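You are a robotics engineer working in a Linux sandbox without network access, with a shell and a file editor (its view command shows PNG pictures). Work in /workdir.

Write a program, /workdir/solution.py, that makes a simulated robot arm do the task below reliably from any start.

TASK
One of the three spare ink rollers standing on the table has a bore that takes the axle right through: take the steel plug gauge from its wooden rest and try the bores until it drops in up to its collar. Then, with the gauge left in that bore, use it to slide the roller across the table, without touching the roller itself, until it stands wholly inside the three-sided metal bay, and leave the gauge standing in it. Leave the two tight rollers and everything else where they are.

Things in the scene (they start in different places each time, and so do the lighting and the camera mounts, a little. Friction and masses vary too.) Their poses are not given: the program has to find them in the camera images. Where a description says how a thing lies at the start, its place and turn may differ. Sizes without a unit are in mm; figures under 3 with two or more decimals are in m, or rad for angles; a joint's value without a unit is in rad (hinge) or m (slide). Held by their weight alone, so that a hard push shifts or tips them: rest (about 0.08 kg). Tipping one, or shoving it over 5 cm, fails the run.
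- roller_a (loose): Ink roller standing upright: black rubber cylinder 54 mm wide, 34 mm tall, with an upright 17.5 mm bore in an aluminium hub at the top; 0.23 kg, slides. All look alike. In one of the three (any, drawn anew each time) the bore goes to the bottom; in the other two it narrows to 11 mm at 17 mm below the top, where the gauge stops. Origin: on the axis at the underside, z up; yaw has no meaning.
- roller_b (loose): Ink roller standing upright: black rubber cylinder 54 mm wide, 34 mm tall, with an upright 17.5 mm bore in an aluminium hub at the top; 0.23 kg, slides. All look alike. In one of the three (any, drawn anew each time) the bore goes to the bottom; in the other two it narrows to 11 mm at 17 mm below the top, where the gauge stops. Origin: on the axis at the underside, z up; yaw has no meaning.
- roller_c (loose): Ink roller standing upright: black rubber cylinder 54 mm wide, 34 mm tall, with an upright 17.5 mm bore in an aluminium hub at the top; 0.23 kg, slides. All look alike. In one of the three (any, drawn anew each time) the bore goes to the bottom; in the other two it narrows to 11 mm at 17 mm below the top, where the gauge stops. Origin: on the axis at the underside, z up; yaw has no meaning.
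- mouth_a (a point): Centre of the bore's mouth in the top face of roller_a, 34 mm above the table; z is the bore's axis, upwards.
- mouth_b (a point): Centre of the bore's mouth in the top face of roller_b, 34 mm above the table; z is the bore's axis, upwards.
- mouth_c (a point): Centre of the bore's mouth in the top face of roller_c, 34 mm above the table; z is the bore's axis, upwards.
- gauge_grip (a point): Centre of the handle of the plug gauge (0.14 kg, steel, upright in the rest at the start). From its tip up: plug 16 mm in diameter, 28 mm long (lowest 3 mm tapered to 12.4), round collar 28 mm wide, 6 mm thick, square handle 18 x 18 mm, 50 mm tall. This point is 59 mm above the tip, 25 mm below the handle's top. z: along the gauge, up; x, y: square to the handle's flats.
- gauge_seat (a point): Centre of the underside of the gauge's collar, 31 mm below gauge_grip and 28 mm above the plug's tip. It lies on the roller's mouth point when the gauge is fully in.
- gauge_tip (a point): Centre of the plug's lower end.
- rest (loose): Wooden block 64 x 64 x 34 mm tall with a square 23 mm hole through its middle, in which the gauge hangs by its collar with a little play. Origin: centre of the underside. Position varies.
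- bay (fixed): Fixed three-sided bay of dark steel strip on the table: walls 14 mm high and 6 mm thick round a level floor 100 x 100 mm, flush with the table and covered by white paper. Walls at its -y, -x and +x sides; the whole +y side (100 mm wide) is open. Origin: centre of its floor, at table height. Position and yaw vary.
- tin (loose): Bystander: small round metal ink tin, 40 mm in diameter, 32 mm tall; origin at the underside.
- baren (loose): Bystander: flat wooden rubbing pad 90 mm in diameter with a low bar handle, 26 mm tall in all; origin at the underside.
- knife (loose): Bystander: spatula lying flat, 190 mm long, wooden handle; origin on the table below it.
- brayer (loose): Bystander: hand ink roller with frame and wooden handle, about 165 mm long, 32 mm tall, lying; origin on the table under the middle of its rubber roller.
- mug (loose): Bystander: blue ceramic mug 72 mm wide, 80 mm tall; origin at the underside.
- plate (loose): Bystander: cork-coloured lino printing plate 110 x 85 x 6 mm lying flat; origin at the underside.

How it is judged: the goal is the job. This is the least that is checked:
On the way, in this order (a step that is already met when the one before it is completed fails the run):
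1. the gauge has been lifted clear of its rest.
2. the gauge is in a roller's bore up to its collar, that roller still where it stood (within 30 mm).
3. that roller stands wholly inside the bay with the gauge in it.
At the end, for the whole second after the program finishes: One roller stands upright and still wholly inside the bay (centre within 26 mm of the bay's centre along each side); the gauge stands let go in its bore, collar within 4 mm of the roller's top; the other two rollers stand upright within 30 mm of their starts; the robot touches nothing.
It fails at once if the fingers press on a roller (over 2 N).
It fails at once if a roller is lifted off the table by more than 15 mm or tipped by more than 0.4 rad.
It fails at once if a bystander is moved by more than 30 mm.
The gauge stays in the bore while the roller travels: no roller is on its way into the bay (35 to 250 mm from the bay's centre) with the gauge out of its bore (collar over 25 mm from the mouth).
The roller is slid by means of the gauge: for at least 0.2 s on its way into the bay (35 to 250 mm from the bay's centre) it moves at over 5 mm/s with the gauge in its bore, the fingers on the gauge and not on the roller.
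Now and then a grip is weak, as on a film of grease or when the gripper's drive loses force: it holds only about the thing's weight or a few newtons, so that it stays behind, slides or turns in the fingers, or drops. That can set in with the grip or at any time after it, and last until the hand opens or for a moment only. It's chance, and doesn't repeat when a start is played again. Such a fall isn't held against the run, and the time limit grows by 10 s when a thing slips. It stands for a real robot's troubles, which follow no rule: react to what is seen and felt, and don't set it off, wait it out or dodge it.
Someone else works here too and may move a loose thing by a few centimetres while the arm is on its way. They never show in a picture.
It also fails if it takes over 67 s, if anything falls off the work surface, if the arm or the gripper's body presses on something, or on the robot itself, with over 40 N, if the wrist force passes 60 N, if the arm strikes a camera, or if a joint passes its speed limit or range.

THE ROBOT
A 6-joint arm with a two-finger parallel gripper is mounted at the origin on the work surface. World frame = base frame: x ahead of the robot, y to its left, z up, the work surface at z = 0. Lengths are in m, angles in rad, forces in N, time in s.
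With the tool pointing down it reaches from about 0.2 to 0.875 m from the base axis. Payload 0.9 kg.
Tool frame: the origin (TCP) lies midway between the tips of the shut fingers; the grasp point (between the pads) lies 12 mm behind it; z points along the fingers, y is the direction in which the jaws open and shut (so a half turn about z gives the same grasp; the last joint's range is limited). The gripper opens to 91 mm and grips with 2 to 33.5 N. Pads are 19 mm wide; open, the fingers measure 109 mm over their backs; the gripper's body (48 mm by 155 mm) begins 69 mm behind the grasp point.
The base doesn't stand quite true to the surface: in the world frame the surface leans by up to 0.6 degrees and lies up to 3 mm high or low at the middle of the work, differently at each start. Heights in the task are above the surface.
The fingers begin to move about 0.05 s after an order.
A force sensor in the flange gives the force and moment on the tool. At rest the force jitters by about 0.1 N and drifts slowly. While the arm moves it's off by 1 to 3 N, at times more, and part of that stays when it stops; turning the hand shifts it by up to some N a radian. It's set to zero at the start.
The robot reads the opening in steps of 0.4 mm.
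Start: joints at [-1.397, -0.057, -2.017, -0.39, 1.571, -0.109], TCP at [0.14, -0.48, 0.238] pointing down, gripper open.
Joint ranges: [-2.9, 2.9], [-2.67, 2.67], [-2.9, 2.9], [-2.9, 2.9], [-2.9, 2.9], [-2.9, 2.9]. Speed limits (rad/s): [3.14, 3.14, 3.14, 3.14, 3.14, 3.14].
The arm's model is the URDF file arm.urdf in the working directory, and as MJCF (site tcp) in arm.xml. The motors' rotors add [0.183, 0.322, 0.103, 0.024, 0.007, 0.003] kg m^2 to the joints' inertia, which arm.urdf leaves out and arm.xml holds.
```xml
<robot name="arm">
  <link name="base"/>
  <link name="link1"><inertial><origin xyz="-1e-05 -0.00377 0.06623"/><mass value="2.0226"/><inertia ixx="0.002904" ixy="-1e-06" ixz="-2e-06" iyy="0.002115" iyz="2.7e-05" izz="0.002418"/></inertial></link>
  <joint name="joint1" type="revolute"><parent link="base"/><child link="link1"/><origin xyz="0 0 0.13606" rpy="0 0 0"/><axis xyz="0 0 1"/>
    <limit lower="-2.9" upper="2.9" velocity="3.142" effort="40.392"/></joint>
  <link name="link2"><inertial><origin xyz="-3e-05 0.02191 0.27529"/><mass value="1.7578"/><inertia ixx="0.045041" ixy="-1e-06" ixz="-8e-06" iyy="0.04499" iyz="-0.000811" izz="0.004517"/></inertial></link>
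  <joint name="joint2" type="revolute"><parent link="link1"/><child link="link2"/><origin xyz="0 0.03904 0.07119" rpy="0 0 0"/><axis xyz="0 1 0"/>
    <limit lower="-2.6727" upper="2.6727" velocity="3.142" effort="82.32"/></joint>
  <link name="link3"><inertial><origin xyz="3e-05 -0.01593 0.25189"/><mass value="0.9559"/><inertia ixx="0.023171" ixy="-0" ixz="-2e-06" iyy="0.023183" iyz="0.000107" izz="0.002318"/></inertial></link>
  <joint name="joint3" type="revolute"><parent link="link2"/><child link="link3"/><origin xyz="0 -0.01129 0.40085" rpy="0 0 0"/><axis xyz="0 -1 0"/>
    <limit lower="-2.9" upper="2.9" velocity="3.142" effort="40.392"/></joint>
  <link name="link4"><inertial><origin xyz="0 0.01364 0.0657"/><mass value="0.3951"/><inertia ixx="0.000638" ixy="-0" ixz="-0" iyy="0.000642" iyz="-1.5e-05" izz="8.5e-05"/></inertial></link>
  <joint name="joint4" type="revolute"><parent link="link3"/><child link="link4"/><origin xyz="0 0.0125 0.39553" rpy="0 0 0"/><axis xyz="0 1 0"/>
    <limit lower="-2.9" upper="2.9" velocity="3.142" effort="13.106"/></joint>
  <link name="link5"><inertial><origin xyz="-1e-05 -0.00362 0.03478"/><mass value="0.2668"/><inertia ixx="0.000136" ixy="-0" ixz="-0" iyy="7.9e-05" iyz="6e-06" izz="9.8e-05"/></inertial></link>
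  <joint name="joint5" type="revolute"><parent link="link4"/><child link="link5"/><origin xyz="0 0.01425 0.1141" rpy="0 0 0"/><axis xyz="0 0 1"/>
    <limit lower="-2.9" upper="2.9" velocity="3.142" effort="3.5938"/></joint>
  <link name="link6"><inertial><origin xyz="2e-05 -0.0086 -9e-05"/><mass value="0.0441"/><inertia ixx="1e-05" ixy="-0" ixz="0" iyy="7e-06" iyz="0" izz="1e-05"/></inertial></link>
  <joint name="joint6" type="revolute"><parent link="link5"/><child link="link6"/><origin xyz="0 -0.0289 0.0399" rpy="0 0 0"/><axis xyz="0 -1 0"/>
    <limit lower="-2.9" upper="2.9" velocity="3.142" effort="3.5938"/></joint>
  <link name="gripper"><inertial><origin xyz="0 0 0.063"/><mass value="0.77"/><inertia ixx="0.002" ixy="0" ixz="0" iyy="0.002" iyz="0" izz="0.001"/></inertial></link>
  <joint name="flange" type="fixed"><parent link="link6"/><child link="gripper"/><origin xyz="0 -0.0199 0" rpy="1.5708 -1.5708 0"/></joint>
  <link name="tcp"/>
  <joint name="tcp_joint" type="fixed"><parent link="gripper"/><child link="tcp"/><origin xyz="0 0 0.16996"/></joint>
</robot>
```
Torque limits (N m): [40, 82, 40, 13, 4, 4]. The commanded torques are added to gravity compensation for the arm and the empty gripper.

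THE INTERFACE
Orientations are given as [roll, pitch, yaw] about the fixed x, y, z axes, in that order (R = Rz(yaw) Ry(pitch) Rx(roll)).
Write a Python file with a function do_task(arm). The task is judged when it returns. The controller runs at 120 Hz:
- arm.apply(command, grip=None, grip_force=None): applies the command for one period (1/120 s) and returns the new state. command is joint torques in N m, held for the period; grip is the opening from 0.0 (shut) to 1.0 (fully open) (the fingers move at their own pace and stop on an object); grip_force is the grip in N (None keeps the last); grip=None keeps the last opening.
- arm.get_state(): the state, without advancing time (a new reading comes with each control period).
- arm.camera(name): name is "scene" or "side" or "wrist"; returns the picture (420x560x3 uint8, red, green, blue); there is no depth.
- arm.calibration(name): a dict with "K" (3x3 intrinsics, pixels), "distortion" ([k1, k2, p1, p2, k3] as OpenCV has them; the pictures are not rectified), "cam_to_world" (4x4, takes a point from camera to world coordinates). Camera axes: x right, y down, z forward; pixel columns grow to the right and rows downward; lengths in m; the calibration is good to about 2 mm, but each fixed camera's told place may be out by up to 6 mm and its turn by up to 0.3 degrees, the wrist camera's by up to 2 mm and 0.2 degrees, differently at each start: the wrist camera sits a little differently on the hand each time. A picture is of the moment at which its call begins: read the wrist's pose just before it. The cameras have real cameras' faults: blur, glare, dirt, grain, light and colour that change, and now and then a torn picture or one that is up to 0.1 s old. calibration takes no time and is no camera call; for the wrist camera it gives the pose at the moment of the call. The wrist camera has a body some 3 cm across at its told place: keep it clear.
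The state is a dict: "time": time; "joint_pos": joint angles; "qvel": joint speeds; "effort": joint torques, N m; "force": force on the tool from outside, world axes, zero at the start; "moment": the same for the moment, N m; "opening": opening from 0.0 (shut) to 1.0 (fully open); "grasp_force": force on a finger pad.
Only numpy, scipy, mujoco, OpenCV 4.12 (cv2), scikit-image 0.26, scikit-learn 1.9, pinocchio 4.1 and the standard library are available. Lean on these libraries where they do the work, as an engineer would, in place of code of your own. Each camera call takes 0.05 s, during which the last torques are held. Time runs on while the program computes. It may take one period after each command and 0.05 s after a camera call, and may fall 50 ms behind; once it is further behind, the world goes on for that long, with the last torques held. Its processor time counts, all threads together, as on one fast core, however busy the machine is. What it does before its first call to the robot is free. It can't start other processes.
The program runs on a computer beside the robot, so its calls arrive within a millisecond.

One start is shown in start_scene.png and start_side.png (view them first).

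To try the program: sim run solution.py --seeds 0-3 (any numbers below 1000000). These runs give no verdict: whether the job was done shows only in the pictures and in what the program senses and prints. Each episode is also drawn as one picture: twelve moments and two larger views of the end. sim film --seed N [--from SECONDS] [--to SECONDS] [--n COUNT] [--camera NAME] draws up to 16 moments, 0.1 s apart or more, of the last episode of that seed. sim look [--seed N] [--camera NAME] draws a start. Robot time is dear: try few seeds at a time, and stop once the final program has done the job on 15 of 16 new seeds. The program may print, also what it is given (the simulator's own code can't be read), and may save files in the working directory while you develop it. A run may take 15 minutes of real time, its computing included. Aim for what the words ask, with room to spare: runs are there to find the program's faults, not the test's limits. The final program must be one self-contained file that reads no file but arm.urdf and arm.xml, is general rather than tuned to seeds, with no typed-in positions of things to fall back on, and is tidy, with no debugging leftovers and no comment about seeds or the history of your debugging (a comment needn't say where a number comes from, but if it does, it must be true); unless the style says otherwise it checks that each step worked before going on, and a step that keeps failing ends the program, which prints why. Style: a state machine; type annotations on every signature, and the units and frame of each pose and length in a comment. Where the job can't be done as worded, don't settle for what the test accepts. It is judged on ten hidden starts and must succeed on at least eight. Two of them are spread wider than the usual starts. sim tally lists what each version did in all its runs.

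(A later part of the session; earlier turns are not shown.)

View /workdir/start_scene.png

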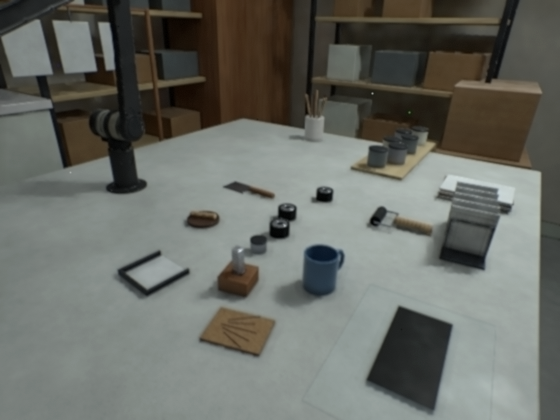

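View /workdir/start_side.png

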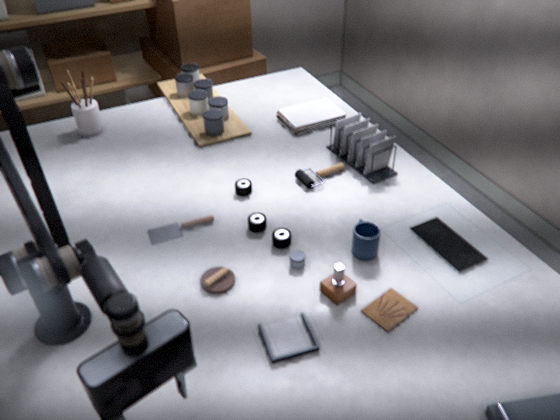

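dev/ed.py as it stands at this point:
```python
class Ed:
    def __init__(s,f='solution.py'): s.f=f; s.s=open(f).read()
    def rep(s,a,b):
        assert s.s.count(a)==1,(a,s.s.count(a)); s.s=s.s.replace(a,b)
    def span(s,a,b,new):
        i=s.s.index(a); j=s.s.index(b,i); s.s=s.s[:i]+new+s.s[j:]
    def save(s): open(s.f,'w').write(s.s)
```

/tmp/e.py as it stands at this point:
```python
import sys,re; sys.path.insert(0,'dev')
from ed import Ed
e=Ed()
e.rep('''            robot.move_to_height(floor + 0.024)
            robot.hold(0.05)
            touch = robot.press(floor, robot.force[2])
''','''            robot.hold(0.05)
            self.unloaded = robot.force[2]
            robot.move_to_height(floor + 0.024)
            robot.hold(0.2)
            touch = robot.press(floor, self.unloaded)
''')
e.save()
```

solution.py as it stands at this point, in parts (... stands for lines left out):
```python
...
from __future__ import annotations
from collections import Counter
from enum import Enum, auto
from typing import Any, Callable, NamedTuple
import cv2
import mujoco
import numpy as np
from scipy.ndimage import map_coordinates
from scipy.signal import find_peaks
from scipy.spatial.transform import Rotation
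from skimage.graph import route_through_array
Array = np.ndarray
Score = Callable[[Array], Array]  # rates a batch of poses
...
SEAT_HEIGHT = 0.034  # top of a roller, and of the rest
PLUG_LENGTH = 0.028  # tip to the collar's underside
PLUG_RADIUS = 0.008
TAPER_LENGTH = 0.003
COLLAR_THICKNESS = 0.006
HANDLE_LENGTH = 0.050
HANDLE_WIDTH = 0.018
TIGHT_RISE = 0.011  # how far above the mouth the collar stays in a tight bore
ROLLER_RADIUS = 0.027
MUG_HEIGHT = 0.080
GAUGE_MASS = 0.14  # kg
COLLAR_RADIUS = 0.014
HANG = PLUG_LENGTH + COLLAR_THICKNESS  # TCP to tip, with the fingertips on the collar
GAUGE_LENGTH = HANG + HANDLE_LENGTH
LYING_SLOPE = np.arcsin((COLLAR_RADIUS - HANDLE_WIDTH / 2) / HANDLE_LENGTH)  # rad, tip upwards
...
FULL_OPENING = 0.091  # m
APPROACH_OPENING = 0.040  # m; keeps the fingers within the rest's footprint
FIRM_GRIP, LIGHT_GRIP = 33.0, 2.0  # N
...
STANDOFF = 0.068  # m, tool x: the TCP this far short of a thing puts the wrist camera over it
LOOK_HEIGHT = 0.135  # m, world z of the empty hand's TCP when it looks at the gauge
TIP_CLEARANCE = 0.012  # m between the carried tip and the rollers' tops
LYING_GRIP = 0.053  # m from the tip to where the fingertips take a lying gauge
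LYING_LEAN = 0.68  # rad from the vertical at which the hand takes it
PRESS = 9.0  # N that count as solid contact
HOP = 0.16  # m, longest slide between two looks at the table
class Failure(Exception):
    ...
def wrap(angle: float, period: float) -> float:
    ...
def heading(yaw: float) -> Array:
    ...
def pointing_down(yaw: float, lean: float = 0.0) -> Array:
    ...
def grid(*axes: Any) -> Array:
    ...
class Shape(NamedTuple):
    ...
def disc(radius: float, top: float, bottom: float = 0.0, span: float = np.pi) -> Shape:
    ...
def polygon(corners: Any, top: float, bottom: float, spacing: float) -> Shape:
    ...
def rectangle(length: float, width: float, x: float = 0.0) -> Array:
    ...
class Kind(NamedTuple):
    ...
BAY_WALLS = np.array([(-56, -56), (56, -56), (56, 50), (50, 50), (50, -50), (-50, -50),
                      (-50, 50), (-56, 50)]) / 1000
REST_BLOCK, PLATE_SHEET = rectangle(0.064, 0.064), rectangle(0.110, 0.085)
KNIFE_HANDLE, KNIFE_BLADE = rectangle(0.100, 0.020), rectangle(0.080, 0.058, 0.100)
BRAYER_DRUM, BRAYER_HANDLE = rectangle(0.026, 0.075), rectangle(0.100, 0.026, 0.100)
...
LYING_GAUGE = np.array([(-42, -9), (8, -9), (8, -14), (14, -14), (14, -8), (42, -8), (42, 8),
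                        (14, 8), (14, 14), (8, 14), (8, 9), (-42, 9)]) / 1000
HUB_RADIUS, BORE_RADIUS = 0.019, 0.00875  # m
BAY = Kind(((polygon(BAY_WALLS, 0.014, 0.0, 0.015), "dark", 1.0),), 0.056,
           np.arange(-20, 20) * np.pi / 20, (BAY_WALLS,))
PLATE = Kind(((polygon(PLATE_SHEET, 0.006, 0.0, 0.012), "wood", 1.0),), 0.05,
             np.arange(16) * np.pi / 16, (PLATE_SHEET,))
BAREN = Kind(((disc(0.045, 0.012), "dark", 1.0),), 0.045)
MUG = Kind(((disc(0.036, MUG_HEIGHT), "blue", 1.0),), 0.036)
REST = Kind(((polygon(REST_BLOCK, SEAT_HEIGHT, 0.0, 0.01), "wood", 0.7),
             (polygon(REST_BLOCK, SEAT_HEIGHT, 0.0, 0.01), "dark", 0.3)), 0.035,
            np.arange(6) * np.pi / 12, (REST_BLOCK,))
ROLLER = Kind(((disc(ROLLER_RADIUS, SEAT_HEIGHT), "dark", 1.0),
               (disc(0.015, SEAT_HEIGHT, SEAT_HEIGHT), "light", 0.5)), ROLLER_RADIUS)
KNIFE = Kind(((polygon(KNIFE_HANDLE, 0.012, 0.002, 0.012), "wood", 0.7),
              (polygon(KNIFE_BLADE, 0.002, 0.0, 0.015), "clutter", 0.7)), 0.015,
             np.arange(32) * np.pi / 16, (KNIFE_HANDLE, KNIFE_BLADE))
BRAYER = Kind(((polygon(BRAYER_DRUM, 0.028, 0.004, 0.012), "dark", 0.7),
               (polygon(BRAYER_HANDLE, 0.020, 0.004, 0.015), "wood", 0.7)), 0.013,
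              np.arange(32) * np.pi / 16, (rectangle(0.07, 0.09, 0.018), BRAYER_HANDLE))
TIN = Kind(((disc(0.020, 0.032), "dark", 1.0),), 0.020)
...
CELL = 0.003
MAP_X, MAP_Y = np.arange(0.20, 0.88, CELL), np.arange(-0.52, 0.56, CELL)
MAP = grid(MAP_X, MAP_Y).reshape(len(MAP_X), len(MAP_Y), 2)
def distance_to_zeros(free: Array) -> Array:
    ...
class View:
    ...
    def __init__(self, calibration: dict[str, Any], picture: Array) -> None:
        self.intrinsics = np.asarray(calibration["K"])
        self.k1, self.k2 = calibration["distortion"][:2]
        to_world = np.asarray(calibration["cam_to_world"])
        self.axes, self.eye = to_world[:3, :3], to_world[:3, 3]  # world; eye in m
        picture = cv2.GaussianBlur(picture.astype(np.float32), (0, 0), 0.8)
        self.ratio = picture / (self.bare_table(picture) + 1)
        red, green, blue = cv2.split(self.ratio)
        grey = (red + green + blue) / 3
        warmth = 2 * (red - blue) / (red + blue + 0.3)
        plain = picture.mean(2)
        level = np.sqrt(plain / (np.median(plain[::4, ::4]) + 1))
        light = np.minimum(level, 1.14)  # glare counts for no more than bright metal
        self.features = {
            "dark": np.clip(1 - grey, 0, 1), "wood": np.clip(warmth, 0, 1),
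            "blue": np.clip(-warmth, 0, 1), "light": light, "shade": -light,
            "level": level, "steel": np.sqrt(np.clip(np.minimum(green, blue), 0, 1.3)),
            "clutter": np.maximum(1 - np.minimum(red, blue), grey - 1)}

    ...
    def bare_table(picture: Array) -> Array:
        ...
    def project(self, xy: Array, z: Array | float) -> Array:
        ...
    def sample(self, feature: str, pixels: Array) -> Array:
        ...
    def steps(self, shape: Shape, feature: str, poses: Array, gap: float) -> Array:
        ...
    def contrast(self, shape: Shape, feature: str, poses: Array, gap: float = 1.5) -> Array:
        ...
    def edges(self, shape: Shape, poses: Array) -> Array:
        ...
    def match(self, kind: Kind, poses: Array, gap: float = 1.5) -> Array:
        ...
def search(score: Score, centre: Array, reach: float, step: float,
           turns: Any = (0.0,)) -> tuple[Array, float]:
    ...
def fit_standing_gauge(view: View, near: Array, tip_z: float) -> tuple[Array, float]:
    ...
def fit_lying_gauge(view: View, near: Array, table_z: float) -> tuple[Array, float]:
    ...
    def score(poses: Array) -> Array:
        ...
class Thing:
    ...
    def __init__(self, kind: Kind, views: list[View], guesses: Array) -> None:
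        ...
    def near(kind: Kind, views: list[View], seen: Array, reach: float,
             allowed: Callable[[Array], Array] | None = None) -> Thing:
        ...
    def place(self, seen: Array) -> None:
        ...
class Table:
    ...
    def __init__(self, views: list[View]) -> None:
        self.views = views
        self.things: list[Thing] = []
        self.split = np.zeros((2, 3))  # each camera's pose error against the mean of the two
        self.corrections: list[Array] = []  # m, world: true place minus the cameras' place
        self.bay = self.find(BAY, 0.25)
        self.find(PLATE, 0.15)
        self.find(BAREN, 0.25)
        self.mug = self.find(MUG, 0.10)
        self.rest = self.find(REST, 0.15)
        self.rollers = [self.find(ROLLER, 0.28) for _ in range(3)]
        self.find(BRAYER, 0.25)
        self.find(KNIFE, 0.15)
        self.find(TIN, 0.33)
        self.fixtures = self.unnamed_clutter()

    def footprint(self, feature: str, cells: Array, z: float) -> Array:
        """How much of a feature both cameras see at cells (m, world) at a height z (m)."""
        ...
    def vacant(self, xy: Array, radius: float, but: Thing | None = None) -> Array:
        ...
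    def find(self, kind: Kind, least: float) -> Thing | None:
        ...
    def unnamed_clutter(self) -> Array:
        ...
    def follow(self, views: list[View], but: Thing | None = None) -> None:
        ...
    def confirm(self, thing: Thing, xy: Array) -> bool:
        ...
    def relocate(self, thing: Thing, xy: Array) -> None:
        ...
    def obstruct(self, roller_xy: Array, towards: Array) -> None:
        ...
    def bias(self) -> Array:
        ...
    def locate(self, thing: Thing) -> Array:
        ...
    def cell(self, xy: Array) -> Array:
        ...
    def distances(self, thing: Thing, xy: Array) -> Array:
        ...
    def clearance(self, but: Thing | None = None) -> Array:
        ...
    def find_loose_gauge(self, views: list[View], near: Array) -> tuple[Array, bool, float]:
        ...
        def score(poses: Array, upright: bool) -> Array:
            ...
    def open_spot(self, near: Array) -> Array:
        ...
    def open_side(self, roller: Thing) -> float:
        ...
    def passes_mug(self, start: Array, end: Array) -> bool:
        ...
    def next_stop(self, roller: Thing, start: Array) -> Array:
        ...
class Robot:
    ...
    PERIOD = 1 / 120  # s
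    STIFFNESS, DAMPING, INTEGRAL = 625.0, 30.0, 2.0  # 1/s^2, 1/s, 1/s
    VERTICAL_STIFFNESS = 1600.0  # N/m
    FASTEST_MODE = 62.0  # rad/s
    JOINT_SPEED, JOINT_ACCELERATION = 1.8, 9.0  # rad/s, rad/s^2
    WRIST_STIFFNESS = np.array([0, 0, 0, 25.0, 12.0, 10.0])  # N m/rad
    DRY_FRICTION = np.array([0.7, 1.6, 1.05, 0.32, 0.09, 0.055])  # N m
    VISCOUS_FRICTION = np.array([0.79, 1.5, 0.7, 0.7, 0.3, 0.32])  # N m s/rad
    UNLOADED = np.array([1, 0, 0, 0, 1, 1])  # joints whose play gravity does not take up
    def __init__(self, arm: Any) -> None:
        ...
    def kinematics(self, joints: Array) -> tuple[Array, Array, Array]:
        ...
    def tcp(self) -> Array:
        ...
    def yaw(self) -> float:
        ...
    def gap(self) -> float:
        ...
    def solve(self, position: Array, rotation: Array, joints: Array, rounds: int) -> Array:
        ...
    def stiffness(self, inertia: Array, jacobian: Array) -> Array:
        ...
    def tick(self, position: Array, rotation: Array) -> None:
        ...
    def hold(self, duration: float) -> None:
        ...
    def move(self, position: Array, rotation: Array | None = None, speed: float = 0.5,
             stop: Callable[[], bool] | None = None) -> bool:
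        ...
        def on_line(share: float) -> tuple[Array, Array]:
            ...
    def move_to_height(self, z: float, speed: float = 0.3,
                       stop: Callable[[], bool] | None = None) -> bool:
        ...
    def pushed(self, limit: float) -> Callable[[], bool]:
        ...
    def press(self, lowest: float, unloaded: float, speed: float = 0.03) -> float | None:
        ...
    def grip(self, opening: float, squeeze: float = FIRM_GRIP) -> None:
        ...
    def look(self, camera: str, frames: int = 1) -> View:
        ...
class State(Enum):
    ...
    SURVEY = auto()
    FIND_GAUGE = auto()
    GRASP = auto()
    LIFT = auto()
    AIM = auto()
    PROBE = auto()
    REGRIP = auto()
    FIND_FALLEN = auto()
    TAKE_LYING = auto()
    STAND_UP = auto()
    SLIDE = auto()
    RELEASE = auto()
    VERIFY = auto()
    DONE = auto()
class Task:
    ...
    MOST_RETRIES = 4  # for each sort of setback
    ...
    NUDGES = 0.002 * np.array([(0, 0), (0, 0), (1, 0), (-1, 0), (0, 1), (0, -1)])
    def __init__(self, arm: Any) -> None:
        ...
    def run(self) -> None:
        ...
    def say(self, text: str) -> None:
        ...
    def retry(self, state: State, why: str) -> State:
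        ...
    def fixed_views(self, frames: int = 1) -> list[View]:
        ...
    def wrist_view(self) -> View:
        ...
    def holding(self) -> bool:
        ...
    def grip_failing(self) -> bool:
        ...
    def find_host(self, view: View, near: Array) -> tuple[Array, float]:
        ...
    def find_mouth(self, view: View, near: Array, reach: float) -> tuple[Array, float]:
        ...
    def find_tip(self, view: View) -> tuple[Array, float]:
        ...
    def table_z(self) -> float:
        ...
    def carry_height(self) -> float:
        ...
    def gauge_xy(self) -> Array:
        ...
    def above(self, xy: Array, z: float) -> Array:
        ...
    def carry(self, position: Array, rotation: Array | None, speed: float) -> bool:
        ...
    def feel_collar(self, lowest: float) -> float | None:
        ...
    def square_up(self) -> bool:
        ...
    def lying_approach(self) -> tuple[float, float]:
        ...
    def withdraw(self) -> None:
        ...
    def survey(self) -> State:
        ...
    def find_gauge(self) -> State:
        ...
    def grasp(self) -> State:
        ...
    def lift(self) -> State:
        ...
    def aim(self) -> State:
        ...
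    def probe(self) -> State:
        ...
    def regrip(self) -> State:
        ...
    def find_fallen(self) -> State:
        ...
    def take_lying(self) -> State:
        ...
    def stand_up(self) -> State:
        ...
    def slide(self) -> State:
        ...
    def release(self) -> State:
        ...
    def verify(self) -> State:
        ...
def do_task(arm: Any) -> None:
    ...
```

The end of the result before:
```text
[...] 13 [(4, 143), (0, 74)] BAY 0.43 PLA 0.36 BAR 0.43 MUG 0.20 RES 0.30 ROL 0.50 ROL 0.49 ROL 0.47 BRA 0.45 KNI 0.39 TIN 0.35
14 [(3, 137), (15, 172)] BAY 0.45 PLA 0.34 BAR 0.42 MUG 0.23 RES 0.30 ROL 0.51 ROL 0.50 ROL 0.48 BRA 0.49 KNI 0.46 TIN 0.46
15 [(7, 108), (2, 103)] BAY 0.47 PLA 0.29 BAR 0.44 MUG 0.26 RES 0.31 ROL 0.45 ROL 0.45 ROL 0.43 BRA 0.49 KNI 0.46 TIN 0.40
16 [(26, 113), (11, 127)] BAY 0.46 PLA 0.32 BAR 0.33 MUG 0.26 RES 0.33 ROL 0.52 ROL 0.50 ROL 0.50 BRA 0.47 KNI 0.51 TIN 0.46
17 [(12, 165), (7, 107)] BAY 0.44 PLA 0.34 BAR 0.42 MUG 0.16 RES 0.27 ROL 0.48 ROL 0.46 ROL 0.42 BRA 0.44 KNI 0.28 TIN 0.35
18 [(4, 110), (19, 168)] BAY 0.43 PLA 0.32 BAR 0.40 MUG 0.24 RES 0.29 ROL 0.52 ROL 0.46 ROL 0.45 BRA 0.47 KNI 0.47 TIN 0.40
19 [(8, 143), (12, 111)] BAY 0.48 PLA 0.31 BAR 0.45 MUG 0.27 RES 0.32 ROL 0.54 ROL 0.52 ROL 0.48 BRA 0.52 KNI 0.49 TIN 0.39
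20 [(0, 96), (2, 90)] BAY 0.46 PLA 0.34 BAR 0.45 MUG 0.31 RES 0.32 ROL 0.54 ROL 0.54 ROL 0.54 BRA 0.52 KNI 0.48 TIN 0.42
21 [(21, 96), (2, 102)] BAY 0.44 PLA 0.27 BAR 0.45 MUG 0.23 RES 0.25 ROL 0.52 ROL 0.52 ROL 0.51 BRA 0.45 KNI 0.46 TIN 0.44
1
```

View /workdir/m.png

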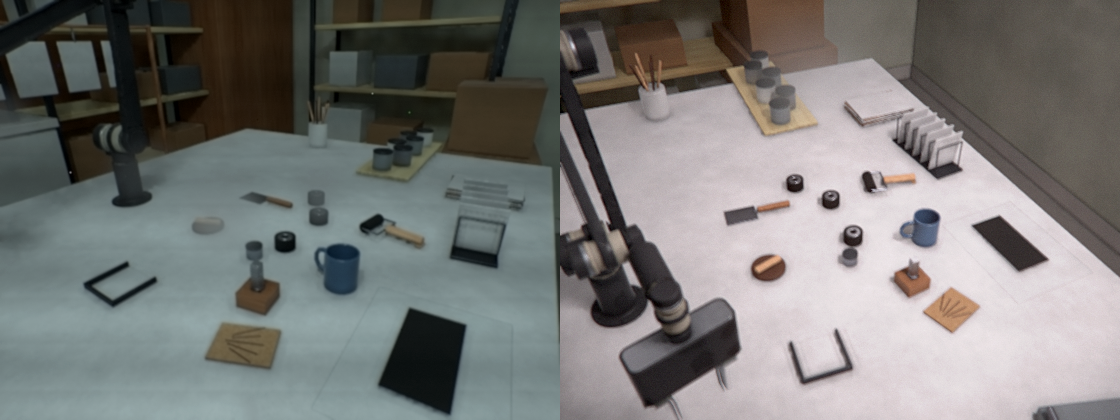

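```bash
cd /workdir && python - <<'E'
import pickle,numpy as np,cv2
S=pickle.load(open('data/starts.pkl','rb'))
cv2.imwrite('m.png',np.vstack([np.hstack([cv2.resize(p[1][130:410,60:480],None,fx=1.5,fy=1.3) for p in S[s]]) for s in (0,29,105,16)])[...,::-1])
E
```

View /workdir/m.png

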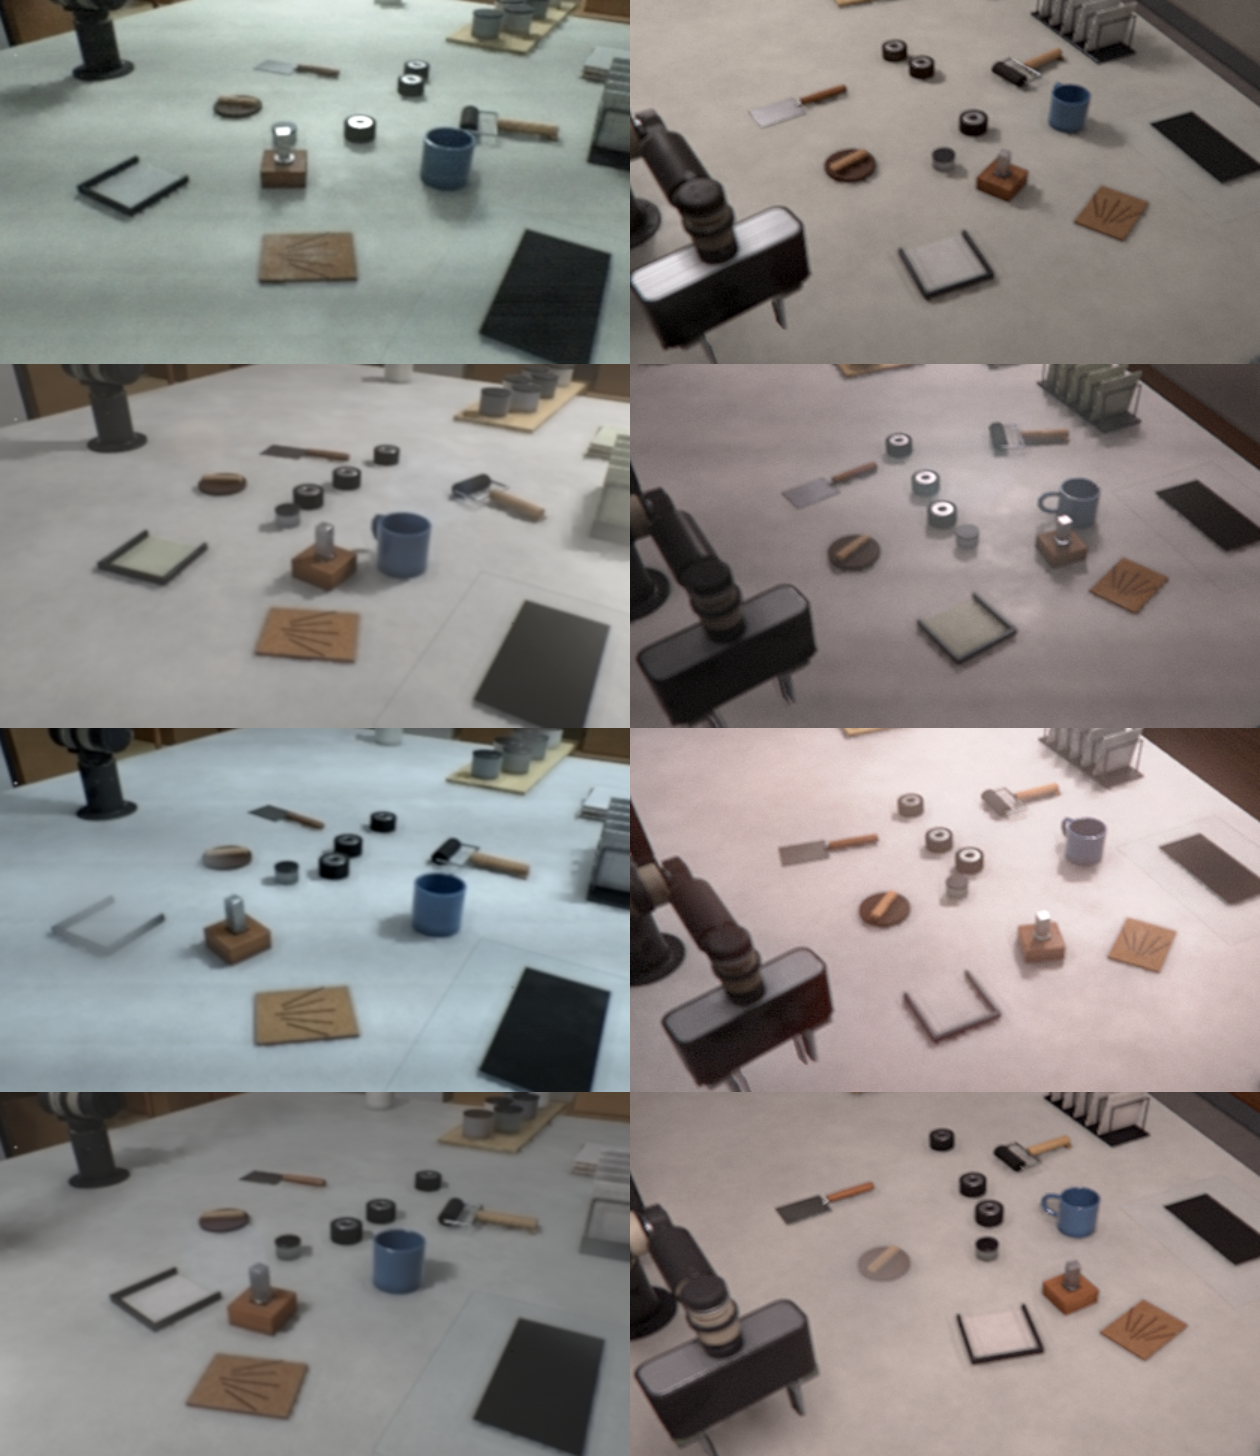

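```bash
cd /workdir && cp solution.py dev/sol_v1.py && cat > dev/t17.py <<'E'
import sys,time,pickle,os,importlib,numpy as np,cv2; sys.path[:0]=['.','dev']
from collections import Counter
M=importlib.import_module(sys.argv[1]); N=int(sys.argv[2])
names={id(v):k for k,v in vars(M).items() if isinstance(v,M.Kind)}
S=pickle.load(open('data/starts.pkl','rb'))
def res(P):
    T=M.Table([M.View(*p) for p in P]); return [(names[id(t.kind)],t.pose,t.score) for t in T.things],T
if sys.argv[3:]==['truth']:
    pickle.dump({s:res(P)[0] for s,P in S.items()},open('data/truth.pkl','wb')); sys.exit()
G=pickle.load(open('data/truth.pkl','rb'))
def aug(P,truth,rng):
    out=[]
    for c,im in P:
        im=im.astype(np.float32); v=M.View(c,im); yy,xx=np.mgrid[:420,:560]; base=v.bare_table(im)
        for _ in range(rng.integers(0,3)):
            t=truth[rng.integers(len(truth))]; u=v.project(t[1][None,None,:2],.015)[0,0]+rng.normal(0,10,2); r=rng.uniform(20,42)
            a=rng.uniform(.45,.72)*np.exp(-(np.hypot(xx-u[0],yy-u[1])/r)**4)[...,None]; im=im*(1-a)+a*base*rng.uniform(.9,1.02)
        if rng.random()<.25:
            u=rng.uniform([150,150],[450,350]); a=rng.uniform(.2,.5)*np.exp(-(np.hypot(xx-u[0],yy-u[1])/150)**2)[...,None]; im=np.minimum(im+a*base.mean(2,keepdims=True),255)
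        out.append((c,im+rng.normal(0,1,im.shape)))
    return out
bad=Counter(); n=crit=0; sc={}; t0=time.process_time(); fx=[]
for s,P in S.items():
  for k in range(N):
    Q=aug(P,G[s],np.random.default_rng([s,k])) if k else P
    R,T=res(Q); n+=1; o=[]; fx.append(T.fixtures.sum())
    for nm,p,_ in G[s]:
        m=[r for r in R if r[0]==nm and np.linalg.norm((r[1]-p)[:2])<(.02 if nm in('KNIFE','BRAYER') else .01)]
        if m: sc.setdefault(nm,[]).append(m[0][2])
        else:
            i=tuple(np.rint(T.cell(p[:2])).astype(int)); cov=T.clearance()[i]<.004
            w=[f'{r[2]:.2f}' for r in R if r[0]==nm]
            o.append(nm+('~' if cov else '')+str(w if nm!='ROLLER' else w[2:])); bad[nm+('~' if cov else '')]+=1
    if any(x[:3] in('BAY','RES','ROL') for x in o): crit+=1; print(s,k,*o)
print('critical',crit,'of',n,dict(bad),f'{(time.process_time()-t0)/n:.2f}s','fixtures',np.percentile(fx,[50,90,100]))
print({k:np.percentile(v,[0,5,50]).round(2).tolist() for k,v in sc.items()})
E
cat > /tmp/e.py <<'E'
import sys,re; sys.path.insert(0,'dev')
from ed import Ed
e=Ed()
e.rep('''        red, green, blue = cv2.split(self.ratio)
''','''        # Dirt and glare wash things out: stretch the darkest spot nearby back to nearly black.
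        depth = cv2.blur(cv2.dilate(1 - self.ratio.min(2), np.ones((21, 21))), (11, 11))
        gain = 0.85 / np.clip(depth, 0.3, 0.85)
        red, green, blue = cv2.split(np.maximum(1 + gain[..., None] * (self.ratio - 1), 0))
''')
e.rep('''        self.find(BAREN, 0.25)
        self.mug = self.find(MUG, 0.10)
        self.rest = self.find(REST, 0.15)
''','''        self.mug = self.find(MUG, 0.10)
        known, readings = self.things, []
        for look_alikes in ((BAREN, REST), (REST, BAREN)):  # either may pass for the other
            self.things = list(known)
            for kind in look_alikes:
                self.find(kind, 0.15)
            readings.append(self.things)
        self.things = max(readings, key=lambda things: sum(thing.score for thing in things))
        self.rest = next((thing for thing in self.things if thing.kind is REST), None)
''')
e.save()
E
python /tmp/e.py; export OMP_NUM_THREADS=1 OPENBLAS_NUM_THREADS=1; python dev/t17.py solution 1 truth; python - <<'E'
import pickle
G=pickle.load(open('/workdir/data/truth.pkl','rb'))
for s,R in G.items(): print(s,' '.join(f'{n[:3]} {v:.2f}' for n,p,v in R), [ (p[:2]*1e3).round().tolist() for n,p,v in R if n in('TIN','REST')])
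E
python dev/t17.py sol_v1 4; python dev/t17.py solution 4
```

```text
0 BAY 0.45 PLA 0.43 MUG 0.27 BAR 0.46 RES 0.33 ROL 0.44 ROL 0.39 ROL 0.29 BRA 0.48 KNI 0.30 TIN 0.40 [[595.0, -136.0], [525.0, -46.0]]
1 BAY 0.45 PLA 0.45 MUG 0.26 BAR 0.45 RES 0.29 ROL 0.49 ROL 0.49 ROL 0.44 BRA 0.50 KNI 0.43 TIN 0.44 [[665.0, -92.0], [568.0, -60.0]]
2 BAY 0.45 PLA 0.45 MUG 0.25 BAR 0.42 RES 0.33 ROL 0.46 ROL 0.44 ROL 0.39 BRA 0.48 KNI 0.41 [[674.0, -174.0]]
3 BAY 0.44 PLA 0.44 MUG 0.15 RES 0.26 BAR 0.43 ROL 0.47 ROL 0.45 ROL 0.44 BRA 0.51 KNI 0.48 [[687.0, -107.0]]
4 BAY 0.44 PLA 0.44 MUG 0.23 BAR 0.45 RES 0.35 ROL 0.54 ROL 0.53 ROL 0.50 BRA 0.56 KNI 0.58 TIN 0.39 [[662.0, -192.0], [589.0, -79.0]]
5 BAY 0.47 PLA 0.46 MUG 0.25 BAR 0.47 RES 0.28 ROL 0.52 ROL 0.50 ROL 0.40 BRA 0.48 KNI 0.37 [[637.0, -114.0]]
6 BAY 0.43 PLA 0.44 MUG 0.23 RES 0.35 BAR 0.44 ROL 0.50 ROL 0.47 ROL 0.44 BRA 0.55 KNI 0.57 TIN 0.43 [[661.0, -112.0], [550.0, -47.0]]
7 BAY 0.45 PLA 0.43 MUG 0.20 RES 0.29 BAR 0.45 ROL 0.45 ROL 0.43 ROL 0.38 BRA 0.52 KNI 0.54 TIN 0.41 [[575.0, -173.0], [569.0, -82.0]]
8 BAY 0.47 PLA 0.43 MUG 0.31 BAR 0.43 RES 0.33 ROL 0.53 ROL 0.46 ROL 0.46 BRA 0.55 KNI 0.55 TIN 0.37 [[605.0, -159.0], [599.0, -43.0]]
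9 BAY 0.46 PLA 0.48 MUG 0.20 BAR 0.45 RES 0.30 ROL 0.46 ROL 0.45 ROL 0.42 BRA 0.49 KNI 0.35 TIN 0.42 [[670.0, -123.0], [538.0, -56.0]]
10 BAY 0.43 PLA 0.47 MUG 0.24 BAR 0.44 RES 0.30 ROL 0.52 ROL 0.50 ROL 0.48 BRA 0.52 KNI 0.39 [[648.0, -183.0]]
11 BAY 0.42 PLA 0.42 MUG 0.26 RES 0.36 BAR 0.42 ROL 0.52 ROL 0.49 ROL 0.43 BRA 0.56 KNI 0.52 TIN 0.44 [[676.0, -214.0], [580.0, -57.0]]
22 BAY 0.45 PLA 0.44 MUG 0.18 RES 0.29 BAR 0.43 ROL 0.45 ROL 0.43 ROL 0.42 BRA 0.48 KNI 0.53 TIN 0.42 [[628.0, -179.0], [604.0, -70.0]]
23 BAY 0.48 PLA 0.47 MUG 0.30 BAR 0.44 RES 0.34 ROL 0.54 ROL 0.54 ROL 0.53 BRA 0.48 KNI 0.55 TIN 0.47 [[620.0, -75.0], [517.0, -27.0]]
24 BAY 0.44 PLA 0.44 MUG 0.19 RES 0.34 BAR 0.46 ROL 0.47 ROL 0.46 ROL 0.44 BRA 0.48 KNI 0.50 TIN 0.39 [[613.0, -227.0], [579.0, -65.0]]
25 BAY 0.46 PLA 0.46 MUG 0.29 BAR 0.41 RES 0.36 ROL 0.53 ROL 0.53 ROL 0.53 BRA 0.56 KNI 0.57 TIN 0.49 [[698.0, -173.0], [551.0, -88.0]]
26 BAY 0.46 PLA 0.44 MUG 0.27 BAR 0.42 RES 0.32 ROL 0.54 ROL 0.50 ROL 0.48 BRA 0.53 KNI 0.57 TIN 0.45 [[618.0, -218.0], [560.0, -85.0]]
27 BAY 0.45 PLA 0.48 MUG 0.19 RES 0.33 BAR 0.45 ROL 0.51 ROL 0.49 ROL 0.47 BRA 0.54 KNI 0.57 TIN 0.45 [[669.0, -126.0], [527.0, -60.0]]
28 BAY 0.45 PLA 0.46 MUG 0.28 BAR 0.41 RES 0.35 ROL 0.53 ROL 0.50 ROL 0.47 BRA 0.51 KNI 0.60 TIN 0.47 [[677.0, -204.0], [555.0, -77.0]]
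29 BAY 0.44 PLA 0.46 MUG 0.19 RES 0.26 BAR 0.43 ROL 0.44 ROL 0.42 ROL 0.36 BRA 0.46 KNI 0.45 TIN 0.33 [[689.0, -172.0], [556.0, -87.0]]
30 BAY 0.50 PLA 0.44 MUG 0.33 RES 0.38 BAR 0.44 ROL 0.51 ROL 0.50 ROL 0.48 BRA 0.55 KNI 0.63 TIN 0.47 [[654.0, -153.0], [544.0, -82.0]]
31 BAY 0.46 PLA 0.50 MUG 0.35 RES 0.34 BAR 0.47 ROL 0.53 ROL 0.50 ROL 0.46 BRA 0.53 KNI 0.45 TIN 0.47 [[680.0, -155.0], [556.0, -91.0]]
32 BAY 0.45 PLA 0.45 MUG 0.24 RES 0.30 BAR 0.45 ROL 0.48 ROL 0.40 ROL 0.37 BRA 0.47 KNI 0.40 TIN 0.40 [[670.0, -97.0], [589.0, -56.0]]
33 BAY 0.43 PLA 0.44 MUG 0.29 BAR 0.45 RES 0.32 ROL 0.51 ROL 0.49 ROL 0.47 BRA 0.51 KNI 0.44 TIN 0.34 [[649.0, -178.0], [552.0, -58.0]]
34 BAY 0.46 PLA 0.44 MUG 0.26 BAR 0.40 RES 0.38 ROL 0.56 ROL 0.56 ROL 0.54 BRA 0.57 KNI 0.63 TIN 0.49 [[651.0, -129.0], [547.0, -84.0]]
35 BAY 0.43 PLA 0.44 MUG 0.29 RES 0.32 BAR 0.46 ROL 0.52 ROL 0.51 ROL 0.51 BRA 0.50 KNI 0.54 TIN 0.41 [[626.0, -171.0], [561.0, -93.0]]
105 BAY 0.39 PLA 0.47 MUG 0.18 RES 0.32 BAR 0.43 ROL 0.50 ROL 0.45 ROL 0.40 BRA 0.53 KNI 0.52 TIN 0.39 [[591.0, -240.0], [525.0, -49.0]]
109 BAY 0.47 PLA 0.46 MUG 0.30 BAR 0.46 RES 0.36 ROL 0.52 ROL 0.50 ROL 0.46 BRA 0.52 KNI 0.59 TIN 0.46 [[698.0, -150.0], [584.0, -61.0]]
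36 BAY 0.45 PLA 0.44 MUG 0.20 RES 0.35 BAR 0.47 ROL 0.54 ROL 0.54 ROL 0.53 BRA 0.55 KNI 0.57 TIN 0.40 [[584.0, -129.0], [556.0, -42.0]]
37 BAY 0.47 PLA 0.45 MUG 0.24 BAR 0.44 RES 0.35 ROL 0.45 ROL 0.41 ROL 0.34 BRA 0.46 KNI 0.53 TIN 0.40 [[619.0, -165.0], [587.0, -56.0]]
38 BAY 0.43 PLA 0.46 MUG 0.31 BAR 0.45 RES 0.37 ROL 0.51 ROL 0.49 ROL 0.49 BRA 0.55 KNI 0.59 TIN 0.40 [[621.0, -232.0], [516.0, -90.0]]
301 BAY 0.48 PLA 0.44 MUG 0.25 BAR 0.44 RES 0.35 ROL 0.51 ROL 0.48 ROL 0.46 BRA 0.58 KNI 0.59 TIN 0.41 [[677.0, -211.0], [568.0, -80.0]]
12 BAY 0.49 PLA 0.51 MUG 0.33 RES 0.37 BAR 0.45 ROL 0.52 ROL 0.46 ROL 0.46 BRA 0.55 KNI 0.61 TIN 0.48 [[694.0, -146.0], [541.0, -57.0]]
13 BAY 0.45 PLA 0.45 MUG 0.21 RES 0.32 BAR 0.44 ROL 0.51 ROL 0.49 ROL 0.47 BRA 0.48 KNI 0.53 TIN 0.41 [[659.0, -158.0], [547.0, -48.0]]
14 BAY 0.47 PLA 0.47 MUG 0.26 BAR 0.42 RES 0.33 ROL 0.51 ROL 0.50 ROL 0.48 BRA 0.53 KNI 0.54 TIN 0.48 [[605.0, -249.0], [550.0, -88.0]]
15 BAY 0.48 PLA 0.40 MUG 0.29 RES 0.34 BAR 0.44 ROL 0.46 ROL 0.45 ROL 0.43 BRA 0.54 KNI 0.57 TIN 0.41 [[689.0, -204.0], [574.0, -54.0]]
16 BAY 0.50 PLA 0.47 MUG 0.33 BAR 0.45 RES 0.38 ROL 0.53 ROL 0.51 ROL 0.51 BRA 0.54 KNI 0.65 TIN 0.48 [[657.0, -238.0], [581.0, -83.0]]
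17 BAY 0.45 PLA 0.46 MUG 0.18 BAR 0.44 RES 0.29 ROL 0.48 ROL 0.46 ROL 0.42 BRA 0.47 KNI 0.40 TIN 0.39 [[633.0, -180.0], [578.0, -70.0]]
18 BAY 0.45 PLA 0.43 MUG 0.26 RES 0.33 BAR 0.40 ROL 0.52 ROL 0.46 ROL 0.44 BRA 0.49 KNI 0.57 TIN 0.42 [[699.0, -158.0], [545.0, -89.0]]
19 BAY 0.50 PLA 0.44 MUG 0.33 BAR 0.45 RES 0.37 ROL 0.54 ROL 0.52 ROL 0.48 BRA 0.58 KNI 0.63 TIN 0.41 [[610.0, -180.0], [535.0, -92.0]]
20 BAY 0.47 PLA 0.44 MUG 0.33 RES 0.34 BAR 0.45 ROL 0.54 ROL 0.54 ROL 0.54 BRA 0.56 KNI 0.56 TIN 0.42 [[579.0, -153.0], [607.0, -67.0]]
21 BAY 0.46 PLA 0.41 MUG 0.26 BAR 0.46 RES 0.30 ROL 0.52 ROL 0.52 ROL 0.51 BRA 0.49 KNI 0.55 TIN 0.46 [[565.0, -189.0], [546.0, -45.0]]
0 1 ROLLER~[] ROLLER[] KNIFE~[] TIN~[]
0 2 ROLLER~['0.28'] KNIFE~['0.20'] TIN[]
1 2 REST~[]
2 1 ROLLER~[] ROLLER[] ROLLER[] KNIFE~[]
2 2 ROLLER~['0.39'] KNIFE~[]
2 3 BAREN['0.34'] REST~[] ROLLER~['0.33'] KNIFE~[]
3 1 MUG~[] ROLLER~[] ROLLER~[] ROLLER~[]
3 3 ROLLER~[] ROLLER~[] ROLLER~[]
5 1 ROLLER[] ROLLER~[] ROLLER~[]
5 2 ROLLER[] ROLLER~[] ROLLER~[]
5 3 REST[] ROLLER~['0.29'] ROLLER~['0.29'] BRAYER~['0.26']
7 1 ROLLER~[] ROLLER~[]
7 3 MUG~[] ROLLER[] TIN[]
9 1 ROLLER[]
9 2 ROLLER~[] ROLLER~[] ROLLER~[]
9 3 ROLLER~[] ROLLER~[] ROLLER~[] KNIFE~['0.26']
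11 1 ROLLER~[] ROLLER~[] ROLLER~[]
11 2 ROLLER[] ROLLER~[] ROLLER~[]
11 3 ROLLER[] ROLLER[] ROLLER~[]
23 3 BAREN['0.30'] ROLLER~[]
24 3 ROLLER~['0.34'] ROLLER~['0.34']
26 2 ROLLER~[] ROLLER~[] ROLLER~[] TIN~['0.43']
26 3 ROLLER~[] ROLLER~[] ROLLER~[]
27 3 ROLLER[]
28 1 PLATE[] REST[]
29 1 ROLLER[] ROLLER[] TIN~[]
29 2 MUG~[] ROLLER~[] ROLLER~[] ROLLER~[] TIN~[]
29 3 ROLLER~[] ROLLER~[] TIN~[]
30 1 REST[] TIN[]
32 2 REST[] TIN~[]
34 2 BAREN~['0.32'] REST~['0.16']
105 2 PLATE[] MUG~[] REST[] KNIFE~[] TIN~[]
105 3 MUG[] ROLLER~[] ROLLER~[] ROLLER~[]
109 2 BAREN['0.27'] ROLLER~['0.31'] BRAYER~[]
37 1 ROLLER~[]
37 2 ROLLER[] ROLLER~[] TIN~['0.38']
37 3 ROLLER~['0.29'] ROLLER~['0.29'] BRAYER~[]
38 3 ROLLER[] ROLLER[]
301 0 BAREN~['0.34'] REST~['0.17']
301 3 BAREN['0.31'] REST~[] ROLLER[]
12 1 ROLLER['0.29'] BRAYER~[]
12 2 ROLLER~['0.29'] BRAYER~[]
13 3 ROLLER[] TIN~[]
15 1 ROLLER~['0.32'] BRAYER~[]
15 2 ROLLER['0.32'] BRAYER~[]
21 2 REST[]
critical 46 of 168 {'KNIFE~': 11, 'ROLLER~': 55, 'ROLLER': 20, 'TIN~': 20, 'TIN': 10, 'REST~': 5, 'BAREN': 4, 'MUG~': 6, 'REST': 6, 'BRAYER~': 7, 'PLATE': 3, 'KNIFE': 5, 'MUG': 6, 'BAREN~': 2} 3.68s fixtures [1923.  2641.6 4169. ]
{'BAY': [0.28, 0.35, 0.43], 'PLATE': [0.17, 0.25, 0.32], 'MUG': [0.1, 0.13, 0.22], 'BAREN': [0.29, 0.33, 0.42], 'REST': [0.15, 0.2, 0.29], 'ROLLER': [0.29, 0.34, 0.46], 'BRAYER': [0.3, 0.35, 0.46], 'TIN': [0.33, 0.34, 0.4], 'KNIFE': [0.16, 0.26, 0.42]}
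0 1 ROLLER~['0.30']
0 2 ROLLER~['0.29'] TIN~[]
2 1 ROLLER~['0.35']
2 2 ROLLER~['0.40']
3 1 ROLLER~[] ROLLER~[] ROLLER~[]
3 3 MUG~['0.15'] ROLLER~[] ROLLER~[]
5 1 ROLLER[] ROLLER~[] ROLLER~[]
5 2 ROLLER[] ROLLER~[] ROLLER~[]
5 3 ROLLER~['0.36']
9 1 ROLLER~[] ROLLER~[] ROLLER~[]
9 2 ROLLER~[] ROLLER~[] ROLLER~[]
9 3 ROLLER~[] ROLLER~[] ROLLER~[]
11 1 ROLLER~[] ROLLER~[] ROLLER~[]
11 2 ROLLER~[] ROLLER~[] ROLLER~[]
11 3 ROLLER[] ROLLER~[] ROLLER~[]
26 2 ROLLER~[] ROLLER~[] ROLLER~[]
26 3 ROLLER~[] ROLLER~[] ROLLER~[]
29 1 ROLLER~[]
29 2 ROLLER~['0.28'] BRAYER~['0.31']
29 3 ROLLER~['0.28'] BRAYER~['0.31']
105 3 ROLLER~[] ROLLER~[] ROLLER~[]
37 1 ROLLER~[]
37 2 ROLLER['0.29'] BRAYER~['0.29'] TIN~['0.38']
37 3 ROLLER~['0.37']
critical 24 of 168 {'ROLLER~': 45, 'TIN~': 3, 'MUG~': 1, 'ROLLER': 4, 'BRAYER~': 3} 3.79s fixtures [2336.5 3684.6 6511. ]
{'BAY': [0.39, 0.42, 0.45], 'PLATE': [0.37, 0.41, 0.44], 'MUG': [0.1, 0.17, 0.25], 'BAREN': [0.39, 0.4, 0.44], 'REST': [0.23, 0.26, 0.33], 'ROLLER': [0.29, 0.37, 0.47], 'BRAYER': [0.45, 0.46, 0.52], 'KNIFE': [0.26, 0.36, 0.54], 'TIN': [0.33, 0.36, 0.41]}
/workdir/dev/sol_v1.py:179: RuntimeWarning: invalid value encountered in sqrt
  level = np.sqrt(plain / (np.median(plain[::4, ::4]) + 1))
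/workdir/solution.py:182: RuntimeWarning: invalid value encountered in sqrt
  level = np.sqrt(plain / (np.median(plain[::4, ::4]) + 1))
```

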